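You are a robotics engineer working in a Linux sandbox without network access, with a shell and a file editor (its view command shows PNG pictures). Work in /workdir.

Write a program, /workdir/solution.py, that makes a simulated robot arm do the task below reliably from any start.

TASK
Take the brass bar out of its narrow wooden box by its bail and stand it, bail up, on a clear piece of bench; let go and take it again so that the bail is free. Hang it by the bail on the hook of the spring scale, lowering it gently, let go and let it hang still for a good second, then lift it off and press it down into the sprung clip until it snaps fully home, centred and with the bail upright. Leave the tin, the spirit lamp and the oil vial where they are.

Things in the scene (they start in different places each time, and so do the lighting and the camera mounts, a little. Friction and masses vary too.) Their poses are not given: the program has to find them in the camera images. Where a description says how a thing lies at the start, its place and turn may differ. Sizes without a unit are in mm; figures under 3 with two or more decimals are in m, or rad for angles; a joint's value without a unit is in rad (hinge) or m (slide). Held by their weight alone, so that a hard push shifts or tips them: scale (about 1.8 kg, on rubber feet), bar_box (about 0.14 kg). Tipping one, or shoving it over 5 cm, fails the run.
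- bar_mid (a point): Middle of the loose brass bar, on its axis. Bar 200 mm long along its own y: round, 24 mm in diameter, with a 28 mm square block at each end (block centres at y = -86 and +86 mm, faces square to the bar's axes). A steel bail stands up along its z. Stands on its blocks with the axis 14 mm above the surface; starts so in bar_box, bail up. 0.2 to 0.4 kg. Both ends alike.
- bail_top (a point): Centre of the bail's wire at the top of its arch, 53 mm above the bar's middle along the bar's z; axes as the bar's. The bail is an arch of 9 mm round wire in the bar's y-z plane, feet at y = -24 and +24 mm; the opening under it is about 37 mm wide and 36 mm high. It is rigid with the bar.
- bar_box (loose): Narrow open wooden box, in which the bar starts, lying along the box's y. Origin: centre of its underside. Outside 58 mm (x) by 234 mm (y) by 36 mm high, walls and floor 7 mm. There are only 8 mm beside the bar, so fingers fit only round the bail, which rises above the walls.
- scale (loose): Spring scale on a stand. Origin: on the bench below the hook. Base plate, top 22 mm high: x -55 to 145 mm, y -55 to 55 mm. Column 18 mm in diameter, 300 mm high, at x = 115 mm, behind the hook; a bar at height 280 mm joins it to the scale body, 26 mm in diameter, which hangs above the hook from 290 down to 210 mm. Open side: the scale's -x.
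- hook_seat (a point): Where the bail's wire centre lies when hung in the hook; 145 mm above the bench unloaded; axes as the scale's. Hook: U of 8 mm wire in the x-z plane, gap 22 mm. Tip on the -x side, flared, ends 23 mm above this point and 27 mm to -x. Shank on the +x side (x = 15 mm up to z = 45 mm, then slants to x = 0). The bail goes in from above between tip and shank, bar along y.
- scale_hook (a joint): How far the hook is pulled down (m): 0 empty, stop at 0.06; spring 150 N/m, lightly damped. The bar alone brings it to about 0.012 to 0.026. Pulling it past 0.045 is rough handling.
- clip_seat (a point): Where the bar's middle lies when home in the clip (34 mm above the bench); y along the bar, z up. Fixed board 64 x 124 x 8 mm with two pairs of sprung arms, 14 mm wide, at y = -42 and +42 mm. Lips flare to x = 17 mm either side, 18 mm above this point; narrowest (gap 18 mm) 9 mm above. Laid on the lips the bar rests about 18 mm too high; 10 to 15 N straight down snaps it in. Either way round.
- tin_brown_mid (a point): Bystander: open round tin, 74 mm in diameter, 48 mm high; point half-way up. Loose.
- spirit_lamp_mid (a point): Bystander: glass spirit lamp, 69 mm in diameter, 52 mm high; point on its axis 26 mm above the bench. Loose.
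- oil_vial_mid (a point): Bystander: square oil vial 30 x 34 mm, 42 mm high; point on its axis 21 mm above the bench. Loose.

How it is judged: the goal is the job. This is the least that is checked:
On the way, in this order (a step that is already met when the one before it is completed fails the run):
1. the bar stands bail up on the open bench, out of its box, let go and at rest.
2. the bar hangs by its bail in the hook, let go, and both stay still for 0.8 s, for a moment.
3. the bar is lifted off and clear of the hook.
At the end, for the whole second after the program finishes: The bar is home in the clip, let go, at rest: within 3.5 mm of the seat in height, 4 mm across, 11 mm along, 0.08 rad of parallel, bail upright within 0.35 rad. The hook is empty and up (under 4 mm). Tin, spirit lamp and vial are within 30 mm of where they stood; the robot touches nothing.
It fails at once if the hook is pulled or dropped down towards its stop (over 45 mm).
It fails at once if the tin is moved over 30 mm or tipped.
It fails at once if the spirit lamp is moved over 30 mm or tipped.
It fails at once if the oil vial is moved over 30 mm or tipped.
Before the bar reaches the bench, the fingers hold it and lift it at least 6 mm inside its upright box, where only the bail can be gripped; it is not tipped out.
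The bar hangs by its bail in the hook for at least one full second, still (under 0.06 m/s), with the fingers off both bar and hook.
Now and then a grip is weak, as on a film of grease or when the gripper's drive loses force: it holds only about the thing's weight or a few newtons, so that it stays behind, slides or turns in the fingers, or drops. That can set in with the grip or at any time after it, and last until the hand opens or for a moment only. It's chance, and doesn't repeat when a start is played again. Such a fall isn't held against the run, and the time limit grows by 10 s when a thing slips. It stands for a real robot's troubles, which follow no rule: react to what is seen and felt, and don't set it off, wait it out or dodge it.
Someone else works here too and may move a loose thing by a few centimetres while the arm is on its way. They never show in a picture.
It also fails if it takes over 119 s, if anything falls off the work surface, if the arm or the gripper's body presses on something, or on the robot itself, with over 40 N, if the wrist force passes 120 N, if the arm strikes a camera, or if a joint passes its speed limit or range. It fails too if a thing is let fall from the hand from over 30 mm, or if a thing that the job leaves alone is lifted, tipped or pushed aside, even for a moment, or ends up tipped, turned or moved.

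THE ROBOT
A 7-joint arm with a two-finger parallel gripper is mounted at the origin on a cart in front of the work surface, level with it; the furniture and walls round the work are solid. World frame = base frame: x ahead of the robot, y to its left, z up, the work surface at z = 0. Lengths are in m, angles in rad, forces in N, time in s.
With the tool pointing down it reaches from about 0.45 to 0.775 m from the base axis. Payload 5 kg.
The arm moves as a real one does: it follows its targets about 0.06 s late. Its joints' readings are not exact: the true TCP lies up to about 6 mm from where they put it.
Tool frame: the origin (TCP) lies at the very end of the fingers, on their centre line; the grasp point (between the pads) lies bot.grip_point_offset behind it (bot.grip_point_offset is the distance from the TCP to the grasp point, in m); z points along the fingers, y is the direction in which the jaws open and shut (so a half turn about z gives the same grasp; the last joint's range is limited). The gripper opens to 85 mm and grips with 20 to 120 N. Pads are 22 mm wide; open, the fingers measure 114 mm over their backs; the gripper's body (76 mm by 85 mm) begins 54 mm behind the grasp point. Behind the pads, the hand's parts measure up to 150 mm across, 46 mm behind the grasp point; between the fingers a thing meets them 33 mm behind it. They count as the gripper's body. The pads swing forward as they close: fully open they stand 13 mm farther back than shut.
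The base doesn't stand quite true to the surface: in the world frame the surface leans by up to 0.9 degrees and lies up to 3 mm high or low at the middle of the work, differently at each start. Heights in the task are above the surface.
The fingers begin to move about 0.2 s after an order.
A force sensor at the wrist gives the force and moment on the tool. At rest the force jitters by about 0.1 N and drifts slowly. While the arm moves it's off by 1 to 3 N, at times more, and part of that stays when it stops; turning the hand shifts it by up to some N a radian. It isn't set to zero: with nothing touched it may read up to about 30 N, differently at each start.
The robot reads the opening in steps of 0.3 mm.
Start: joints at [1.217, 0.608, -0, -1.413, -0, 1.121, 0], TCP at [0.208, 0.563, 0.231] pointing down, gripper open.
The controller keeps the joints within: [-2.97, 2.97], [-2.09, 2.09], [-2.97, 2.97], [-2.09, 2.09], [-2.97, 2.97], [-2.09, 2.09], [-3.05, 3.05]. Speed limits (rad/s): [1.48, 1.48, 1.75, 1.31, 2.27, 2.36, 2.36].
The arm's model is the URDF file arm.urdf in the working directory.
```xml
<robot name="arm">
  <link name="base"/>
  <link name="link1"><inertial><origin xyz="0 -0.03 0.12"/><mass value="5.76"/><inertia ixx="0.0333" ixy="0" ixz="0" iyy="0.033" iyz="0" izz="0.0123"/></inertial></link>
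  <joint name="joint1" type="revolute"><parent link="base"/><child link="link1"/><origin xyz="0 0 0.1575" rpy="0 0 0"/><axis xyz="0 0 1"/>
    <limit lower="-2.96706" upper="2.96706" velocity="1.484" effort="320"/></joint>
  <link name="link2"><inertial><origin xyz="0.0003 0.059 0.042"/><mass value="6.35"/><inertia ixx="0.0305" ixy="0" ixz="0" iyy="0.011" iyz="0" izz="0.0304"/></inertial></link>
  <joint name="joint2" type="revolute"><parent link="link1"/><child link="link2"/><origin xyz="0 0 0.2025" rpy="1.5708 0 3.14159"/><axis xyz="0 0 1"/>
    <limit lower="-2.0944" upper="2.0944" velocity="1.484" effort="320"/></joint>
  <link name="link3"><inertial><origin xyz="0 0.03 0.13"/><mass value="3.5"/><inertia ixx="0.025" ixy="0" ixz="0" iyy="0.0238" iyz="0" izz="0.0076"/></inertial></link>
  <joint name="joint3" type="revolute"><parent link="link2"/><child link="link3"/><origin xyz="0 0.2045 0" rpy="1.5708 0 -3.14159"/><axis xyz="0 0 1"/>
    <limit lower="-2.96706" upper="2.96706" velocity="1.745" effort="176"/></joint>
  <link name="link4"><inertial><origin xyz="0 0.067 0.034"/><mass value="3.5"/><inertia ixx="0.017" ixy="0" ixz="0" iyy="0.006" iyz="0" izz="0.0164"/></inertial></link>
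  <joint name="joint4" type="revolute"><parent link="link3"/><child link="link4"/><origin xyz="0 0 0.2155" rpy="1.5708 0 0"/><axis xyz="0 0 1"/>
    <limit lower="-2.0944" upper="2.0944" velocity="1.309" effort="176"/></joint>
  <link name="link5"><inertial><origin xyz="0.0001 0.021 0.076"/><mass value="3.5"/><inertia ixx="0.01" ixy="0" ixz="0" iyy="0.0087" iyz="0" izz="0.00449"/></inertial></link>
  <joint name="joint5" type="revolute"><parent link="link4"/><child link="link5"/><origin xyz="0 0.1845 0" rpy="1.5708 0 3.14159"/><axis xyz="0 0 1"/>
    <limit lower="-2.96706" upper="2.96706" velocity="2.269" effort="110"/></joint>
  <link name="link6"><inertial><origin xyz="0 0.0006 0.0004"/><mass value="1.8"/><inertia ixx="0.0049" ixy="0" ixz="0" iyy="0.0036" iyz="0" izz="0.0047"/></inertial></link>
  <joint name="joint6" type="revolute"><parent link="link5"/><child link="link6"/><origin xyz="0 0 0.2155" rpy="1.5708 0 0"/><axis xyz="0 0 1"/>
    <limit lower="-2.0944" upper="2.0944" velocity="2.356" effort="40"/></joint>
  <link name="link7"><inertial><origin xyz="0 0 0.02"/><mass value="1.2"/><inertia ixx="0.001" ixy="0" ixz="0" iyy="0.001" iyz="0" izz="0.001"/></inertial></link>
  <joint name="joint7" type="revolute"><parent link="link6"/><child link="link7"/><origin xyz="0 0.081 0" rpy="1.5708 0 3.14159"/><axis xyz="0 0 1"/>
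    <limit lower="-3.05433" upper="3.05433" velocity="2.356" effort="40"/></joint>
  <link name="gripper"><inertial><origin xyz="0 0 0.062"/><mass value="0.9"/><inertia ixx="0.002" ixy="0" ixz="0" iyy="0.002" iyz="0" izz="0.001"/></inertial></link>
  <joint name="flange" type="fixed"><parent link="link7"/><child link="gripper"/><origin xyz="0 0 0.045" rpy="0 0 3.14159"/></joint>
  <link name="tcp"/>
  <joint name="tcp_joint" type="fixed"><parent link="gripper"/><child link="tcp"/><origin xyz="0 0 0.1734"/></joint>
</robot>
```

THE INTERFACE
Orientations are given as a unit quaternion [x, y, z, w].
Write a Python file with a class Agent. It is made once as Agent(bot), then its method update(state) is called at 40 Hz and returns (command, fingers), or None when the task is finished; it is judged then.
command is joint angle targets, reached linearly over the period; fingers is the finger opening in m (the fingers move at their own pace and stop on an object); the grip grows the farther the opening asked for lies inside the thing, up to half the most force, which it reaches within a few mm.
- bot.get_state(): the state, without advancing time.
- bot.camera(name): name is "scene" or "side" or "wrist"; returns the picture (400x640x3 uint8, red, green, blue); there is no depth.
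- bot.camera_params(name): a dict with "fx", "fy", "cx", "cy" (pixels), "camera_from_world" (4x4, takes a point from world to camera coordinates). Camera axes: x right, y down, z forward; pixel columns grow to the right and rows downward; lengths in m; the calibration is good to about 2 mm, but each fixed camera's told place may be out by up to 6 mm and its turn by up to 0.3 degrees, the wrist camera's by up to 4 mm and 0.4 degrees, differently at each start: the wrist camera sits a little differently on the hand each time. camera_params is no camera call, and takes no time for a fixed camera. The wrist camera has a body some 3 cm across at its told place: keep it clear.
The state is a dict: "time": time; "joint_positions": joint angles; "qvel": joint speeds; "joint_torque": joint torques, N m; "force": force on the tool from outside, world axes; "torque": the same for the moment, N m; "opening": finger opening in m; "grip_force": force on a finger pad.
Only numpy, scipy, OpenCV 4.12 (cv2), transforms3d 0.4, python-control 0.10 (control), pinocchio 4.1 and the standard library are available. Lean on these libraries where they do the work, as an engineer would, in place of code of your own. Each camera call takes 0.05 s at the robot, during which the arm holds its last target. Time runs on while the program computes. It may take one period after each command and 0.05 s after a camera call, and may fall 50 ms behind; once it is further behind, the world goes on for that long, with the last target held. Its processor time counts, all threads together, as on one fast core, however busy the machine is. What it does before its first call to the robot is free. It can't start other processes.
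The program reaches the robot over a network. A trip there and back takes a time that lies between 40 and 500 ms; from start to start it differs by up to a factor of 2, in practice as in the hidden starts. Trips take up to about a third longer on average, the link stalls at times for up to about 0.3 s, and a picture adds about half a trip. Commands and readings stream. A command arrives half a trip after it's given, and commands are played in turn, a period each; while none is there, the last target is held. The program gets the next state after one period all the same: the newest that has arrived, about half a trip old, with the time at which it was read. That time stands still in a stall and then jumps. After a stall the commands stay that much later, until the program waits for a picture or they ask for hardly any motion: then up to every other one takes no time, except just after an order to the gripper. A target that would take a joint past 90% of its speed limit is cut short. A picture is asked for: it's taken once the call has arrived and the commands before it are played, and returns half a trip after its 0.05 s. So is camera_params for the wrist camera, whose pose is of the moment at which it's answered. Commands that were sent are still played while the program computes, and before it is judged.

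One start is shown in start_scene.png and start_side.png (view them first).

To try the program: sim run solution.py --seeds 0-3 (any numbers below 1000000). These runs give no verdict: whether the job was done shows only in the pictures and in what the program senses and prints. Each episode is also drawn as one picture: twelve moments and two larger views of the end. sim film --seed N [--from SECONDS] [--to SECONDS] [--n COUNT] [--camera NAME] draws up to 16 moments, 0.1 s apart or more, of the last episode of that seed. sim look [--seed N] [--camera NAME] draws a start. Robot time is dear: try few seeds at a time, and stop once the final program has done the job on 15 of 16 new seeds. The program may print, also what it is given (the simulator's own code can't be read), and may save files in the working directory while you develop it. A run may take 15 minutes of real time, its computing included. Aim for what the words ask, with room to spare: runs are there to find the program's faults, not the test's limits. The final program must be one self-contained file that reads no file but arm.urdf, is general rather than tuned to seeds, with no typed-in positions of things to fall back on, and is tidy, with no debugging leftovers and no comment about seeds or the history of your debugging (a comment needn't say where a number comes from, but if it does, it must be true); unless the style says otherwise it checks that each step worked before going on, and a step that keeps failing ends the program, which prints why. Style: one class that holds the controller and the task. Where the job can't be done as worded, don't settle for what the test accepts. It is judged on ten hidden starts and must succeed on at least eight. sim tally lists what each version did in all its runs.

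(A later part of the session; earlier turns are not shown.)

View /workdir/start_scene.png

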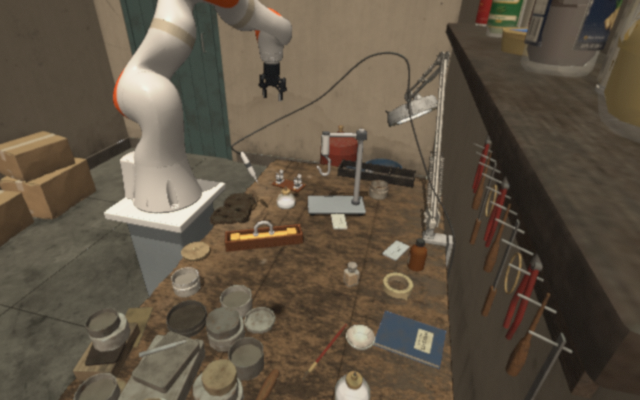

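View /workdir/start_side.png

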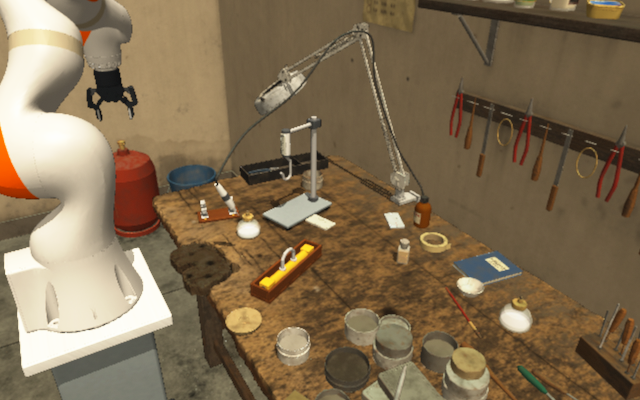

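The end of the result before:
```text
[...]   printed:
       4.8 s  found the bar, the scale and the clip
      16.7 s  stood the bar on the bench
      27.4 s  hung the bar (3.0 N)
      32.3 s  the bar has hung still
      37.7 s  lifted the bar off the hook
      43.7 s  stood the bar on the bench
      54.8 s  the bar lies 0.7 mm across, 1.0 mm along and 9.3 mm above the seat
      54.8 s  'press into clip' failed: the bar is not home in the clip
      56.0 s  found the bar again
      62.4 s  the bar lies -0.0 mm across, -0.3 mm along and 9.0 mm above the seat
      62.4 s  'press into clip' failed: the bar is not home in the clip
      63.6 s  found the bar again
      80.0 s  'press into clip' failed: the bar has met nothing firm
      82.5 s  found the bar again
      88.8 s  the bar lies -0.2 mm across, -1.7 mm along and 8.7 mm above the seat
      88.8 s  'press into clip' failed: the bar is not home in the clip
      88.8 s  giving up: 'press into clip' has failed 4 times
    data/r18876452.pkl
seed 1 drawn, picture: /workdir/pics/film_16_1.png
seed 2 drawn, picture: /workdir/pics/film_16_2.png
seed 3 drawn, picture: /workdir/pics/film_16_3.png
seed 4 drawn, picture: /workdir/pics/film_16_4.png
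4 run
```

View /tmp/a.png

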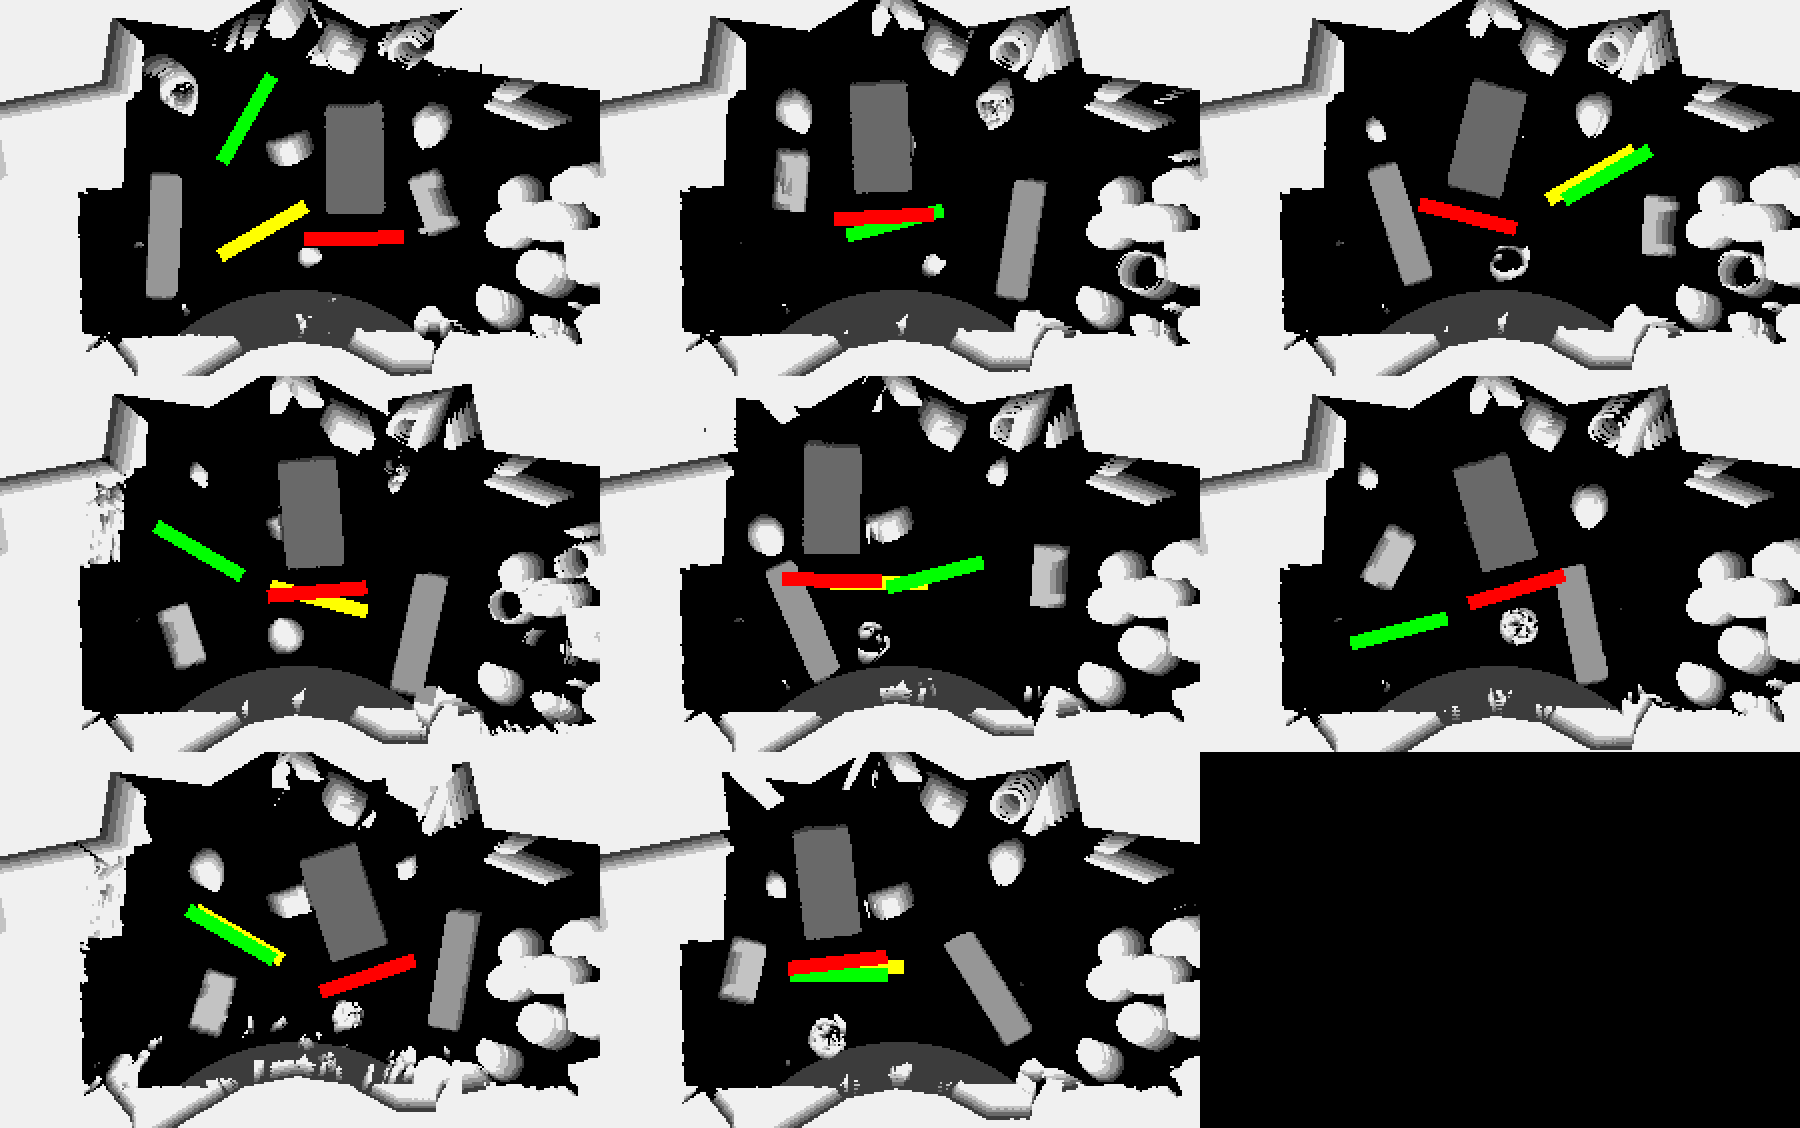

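```bash
cd /workdir; for r in r18834830 r18844328 r18825276 r18876452; do echo $r; python dev/show.py pics $r | tail -n +1 | grep -B1 CLIP | head -8; done;  python dev/show.py pics r18876452 4 40 >/dev/null; python dev/show.py trace r18876452 50.5 54 3; python dev/show.py phases r18876452 | awk '$NF>30'
```

View /tmp/a.png

```text
r18834830
28 58.6 BAR 0.98 1 [422.3 163.  114.9] d [ 0.1  0.5 -0.1] [ 0.3 -0.1  0. ]
28 58.6 CLIP 0.98 1 [429.2 230.1  34.3] d [ 3.8 -1.9  0.3] [-0.  -0.  -0.5]
--
30 64.4 BAR 0.81 2 [428.3 230.3  36.9] d [0.5 0.7 0.2] [0.5 0.5 0.1]
30 64.4 CLIP 0.96 1 [427.9 230.4  34.4] d [-0.6 -1.1  0.1] [-0.   0.   0.3]
r18844328
22 45.2 BAR 0.89 1 [617.8 149.8 114.8] d [ 0.1  0.6 -0.2] [-0.  -0.1 -0.1]
22 45.2 CLIP 0.94 1 [586.5 216.9  31.1] d [-0.3 -4.5 -2.9] [ 0.  -0.  -1.2]
--
24 50.1 BAR 0.88 2 [585.6 214.4  37. ] d [ 2.5 -0.7  0.7] [-0.2 -1.1 -0. ]
24 50.1 CLIP 0.95 1 [585.8 215.1  31.2] d [ 1.9 -0.5  0. ] [-0. -0.  0.]
--
28 57.7 BAR 0.88 2 [585.3 215.   36.8] d [-0.1  0.6 -0.3] [0.1 1.6 0. ]
28 57.7 CLIP 0.95 1 [585.5 215.2  31.2] d [-0.1 -0.3 -0. ] [0. 0. 0.]
r18825276
22 52.5 BAR 1.00 1 [ 473.5 -257.2  115.3] d [ 0.  -0.4  0.3] [-0.6  0.  -0.1]
22 52.5 CLIP 0.89 1 [ 498.  -326.8   26.8] d [ 2.3 -0.1 -7.2] [0.  0.  0.3]
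--
24 58.0 BAR 0.89 2 [ 499.  -326.4   30. ] d [-0.5  0.9 -0.5] [ 1.5 -0.4  0.1]
24 58.0 CLIP 0.91 1 [ 498.5 -326.3   26.8] d [-0.6  0.5  0.1] [0.  0.  0.4]
r18876452
26 50.5 BAR 0.99 1 [ 514.2 -363.2  114.7] d [-0.1  0.  -0.3] [-0.3  0.1  0.1]
26 50.5 CLIP 0.89 1 [ 550.1 -299.6   29.9] d [-0.9  1.8 -4.1] [-0.  -0.  -0.5]
--
28 54.8 BAR 0.88 2 [ 550.1 -302.2   39.5] d [2.5 0.2 3.6] [-0.4  1.1  0.1]
28 54.8 CLIP 0.89 1 [ 549.2 -301.4   30.1] d [ 1.8 -0.8  0.2] [-0.  -0.   0.1]
--
32 62.4 BAR 0.90 2 [ 549.5 -301.5   39.4] d [-0.1 -0.3  3.2] [0.5 0.2 0.1]
32 62.4 CLIP 0.83 1 [ 549.2 -301.4   30.4] d [0.  0.  0.3] [-0.  0. -0.]
50.56 [ 514.1 -363.3  147.9] 146.0 [-10.7   3.8  -6.7] [ 0.11 -0.28  0.1 ] 7.0 58 to_clip/carry_to_clip/check_hold/look/go
50.64 [ 514.1 -363.3  147.9] 139.8 [-10.7   3.9  -6.8] [ 0.11 -0.28  0.1 ] 7.0 58 to_clip/carry_to_clip/check_hold/look/go
50.71 [ 514.1 -363.3  147.8] 131.7 [-10.9   4.   -6.9] [ 0.11 -0.29  0.11] 7.0 58 to_clip/carry_to_clip/check_hold/look/go
50.77 [ 514.3 -363.   147.7] 122.7 [-11.8   2.1  -5.9] [-0.03 -0.35  0.1 ] 7.0 58 to_clip/carry_to_clip/check_hold/look/go
50.86 [ 518.  -356.6  145.2] 112.1 [-12.9  -2.3  -4.5] [-0.38 -0.52  0.1 ] 7.0 58 to_clip/carry_to_clip/check_hold/look/go
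50.93 [ 527.9 -339.3  138.7] 101.1 [-11.4   1.6  -6. ] [-0.08 -0.35  0.1 ] 7.0 58 to_clip/carry_to_clip/check_hold/look/go
51.01 [ 539.8 -317.8  130.4] 93.3 [-8.2  6.9 -6.9] [ 0.36 -0.17  0.11] 7.0 58 to_clip/carry_to_clip/check_hold/look/go
51.09 [ 548.7 -301.9  120.1] 91.3 [-8.1  8.2 -6.1] [ 0.54 -0.04  0.1 ] 7.0 58 to_clip/carry_to_clip/check_hold/look/go
51.17 [ 550.2 -299.   110.3] 91.2 [-9.   6.  -5.5] [ 0.21 -0.25  0.11] 7.0 58 to_clip/carry_to_clip/check_hold/look/go
51.62 [ 549.8 -299.9   91.2] 91.1 [-11.3   1.5  -5.3] [-0.5  -0.4   0.05] 7.0 59 press_into_clip/go
51.68 [ 549.8 -299.9   91.2] 88.6 [-11.2   1.5  -5.1] [-0.5  -0.39  0.04] 7.0 59 press_into_clip/go
51.76 [ 549.8 -299.9   91.2] 85.9 [-11.    1.5  -5.4] [-0.5  -0.4   0.05] 7.0 59 press_into_clip/go
51.84 [ 549.8 -299.8   91.1] 85.7 [-11.1   1.4  -5.3] [-0.49 -0.4   0.04] 7.0 59 press_into_clip/go
51.90 [ 549.8 -299.8   91. ] 85.7 [-11.    1.4  -1.2] [-0.7  -0.43  0.06] 7.0 59 press_into_clip/feel/settle/wait_for
51.99 [ 550.2 -299.4   88.3] 85.7 [-10.6   1.4   4. ] [-0.6 -0.4  0.1] 7.0 60 press_into_clip/feel/settle/wait_for
52.07 [ 550.  -299.4   86.1] 85.7 [-11.1  -0.5   1.4] [-0.76 -0.32  0.05] 7.0 60 press_into_clip/feel/settle/wait_for
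52.14 [ 549.9 -299.4   85.8] 85.7 [-11.5   0.5   0.3] [-0.78 -0.42  0.06] 7.0 59 press_into_clip/feel/wait
52.21 [ 550.  -299.2   85.8] 85.7 [-11.6   0.3  -0.4] [-0.81 -0.46  0.06] 7.0 59 press_into_clip/feel/wait
52.27 [ 549.9 -299.2   85.8] 85.7 [-11.6   0.1  -0.5] [-0.82 -0.46  0.06] 7.0 59 press_into_clip/go
52.37 [ 549.9 -299.2   85.8] 85.5 [-12.   -0.1  -0.5] [-0.83 -0.48  0.07] 7.0 59 press_into_clip/go
52.43 [ 550.  -299.2   85.8] 84.4 [-12.    0.2  -0.4] [-0.83 -0.49  0.06] 7.0 59 press_into_clip/go
52.52 [ 550.  -299.2   85.8] 82.3 [-11.8   0.1  -0.5] [-0.82 -0.48  0.06] 7.0 59 press_into_clip/go
52.58 [ 550.  -299.2   85.8] 80.0 [-11.9   0.1  -0.5] [-0.82 -0.49  0.06] 7.0 59 press_into_clip/go
52.67 [ 550.  -299.3   85.6] 77.8 [-11.1   0.3   1.8] [-0.78 -0.37  0.06] 7.0 60 press_into_clip/go
52.74 [ 550.1 -299.3   84.3] 75.5 [-11.1   0.1   0.6] [-0.82 -0.33  0.06] 7.0 59 press_into_clip/go
52.81 [ 550.1 -299.3   82.5] 73.3 [-11.1  -0.1  -1.4] [-0.89 -0.28  0.06] 7.0 59 press_into_clip/go
52.89 [ 550.  -299.2   79.8] 71.2 [-10.5  -0.3  -4.4] [-0.97 -0.24  0.05] 7.0 59 press_into_clip/go
52.97 [ 549.9 -299.2   77.5] 69.9 [-10.5  -0.3  -7.2] [-1.06 -0.22  0.06] 7.0 59 press_into_clip/go
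53.04 [ 549.9 -299.2   75.1] 69.7 [-10.9  -1.6  -9.2] [-1.3  -0.21  0.  ] 7.0 59 press_into_clip/go
53.12 [ 549.9 -299.3   72.9] 69.7 [-9.7 -1.3 -4. ] [-1.31 -0.09  0.12] 7.0 59 press_into_clip/go
53.18 [ 550.  -299.4   71.9] 69.7 [-23.7   2.2  47.3] [-0.33 -3.05  0.09] 7.0 65 press_into_clip/press_down/wait
53.26 [ 550.3 -299.8   71.7] 69.7 [-26.4   3.   62.1] [-0.1  -3.52  0.06] 7.0 67 press_into_clip/release/wait_for
53.34 [ 550.4 -299.9   71.7] 69.7 [-26.    3.1  60.3] [-0.12 -3.48  0.05] 7.0 66 press_into_clip/release/wait_for
53.41 [ 550.5 -299.9   71.7] 69.7 [-26.    2.9  59.7] [-0.17 -3.46  0.04] 7.0 66 press_into_clip/release/wait_for
53.49 [ 550.5 -299.9   71.8] 69.7 [-25.6   3.   59.8] [-0.17 -3.45  0.04] 7.0 66 press_into_clip/release/wait_for
53.56 [ 550.4 -299.9   71.7] 69.7 [-26.1   3.   59.6] [-0.16 -3.46  0.05] 7.0 66 press_into_clip/release/wait_for
53.64 [ 550.5 -299.9   71.7] 69.7 [-25.7   2.8  59.3] [-0.16 -3.45  0.04] 7.0 66 press_into_clip/release/wait_for
53.72 [ 550.3 -299.3   70.6] 69.7 [-10.6   4.2  -4. ] [ 0.08 -0.31  0.1 ] 14.1 0 press_into_clip/release/wait_for
53.79 [ 550.  -298.9   69.8] 69.7 [-10.6   3.7  -3.6] [ 0.06 -0.3   0.1 ] 25.3 0 press_into_clip/release/wait_for
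53.87 [ 549.9 -298.8   69.7] 69.7 [-10.7   3.8  -3.3] [ 0.06 -0.3   0.1 ] 36.5 0 press_into_clip/release/wait_for
53.94 [ 549.9 -298.8   69.7] 70.9 [-10.7   4.   -3.2] [ 0.06 -0.3   0.09] 47.8 0 press_into_clip/look/go
53.1 0.1 press_into_clip/press_down/wait dF 62
53.2 0.7 press_into_clip/release/wait_for dF 67
60.7 0.1 press_into_clip/press_down/wait dF 77
60.8 0.7 press_into_clip/release/wait_for dF 98
87.2 0.1 press_into_clip/press_down/wait dF 82
87.3 0.7 press_into_clip/release/wait_for dF 84
```

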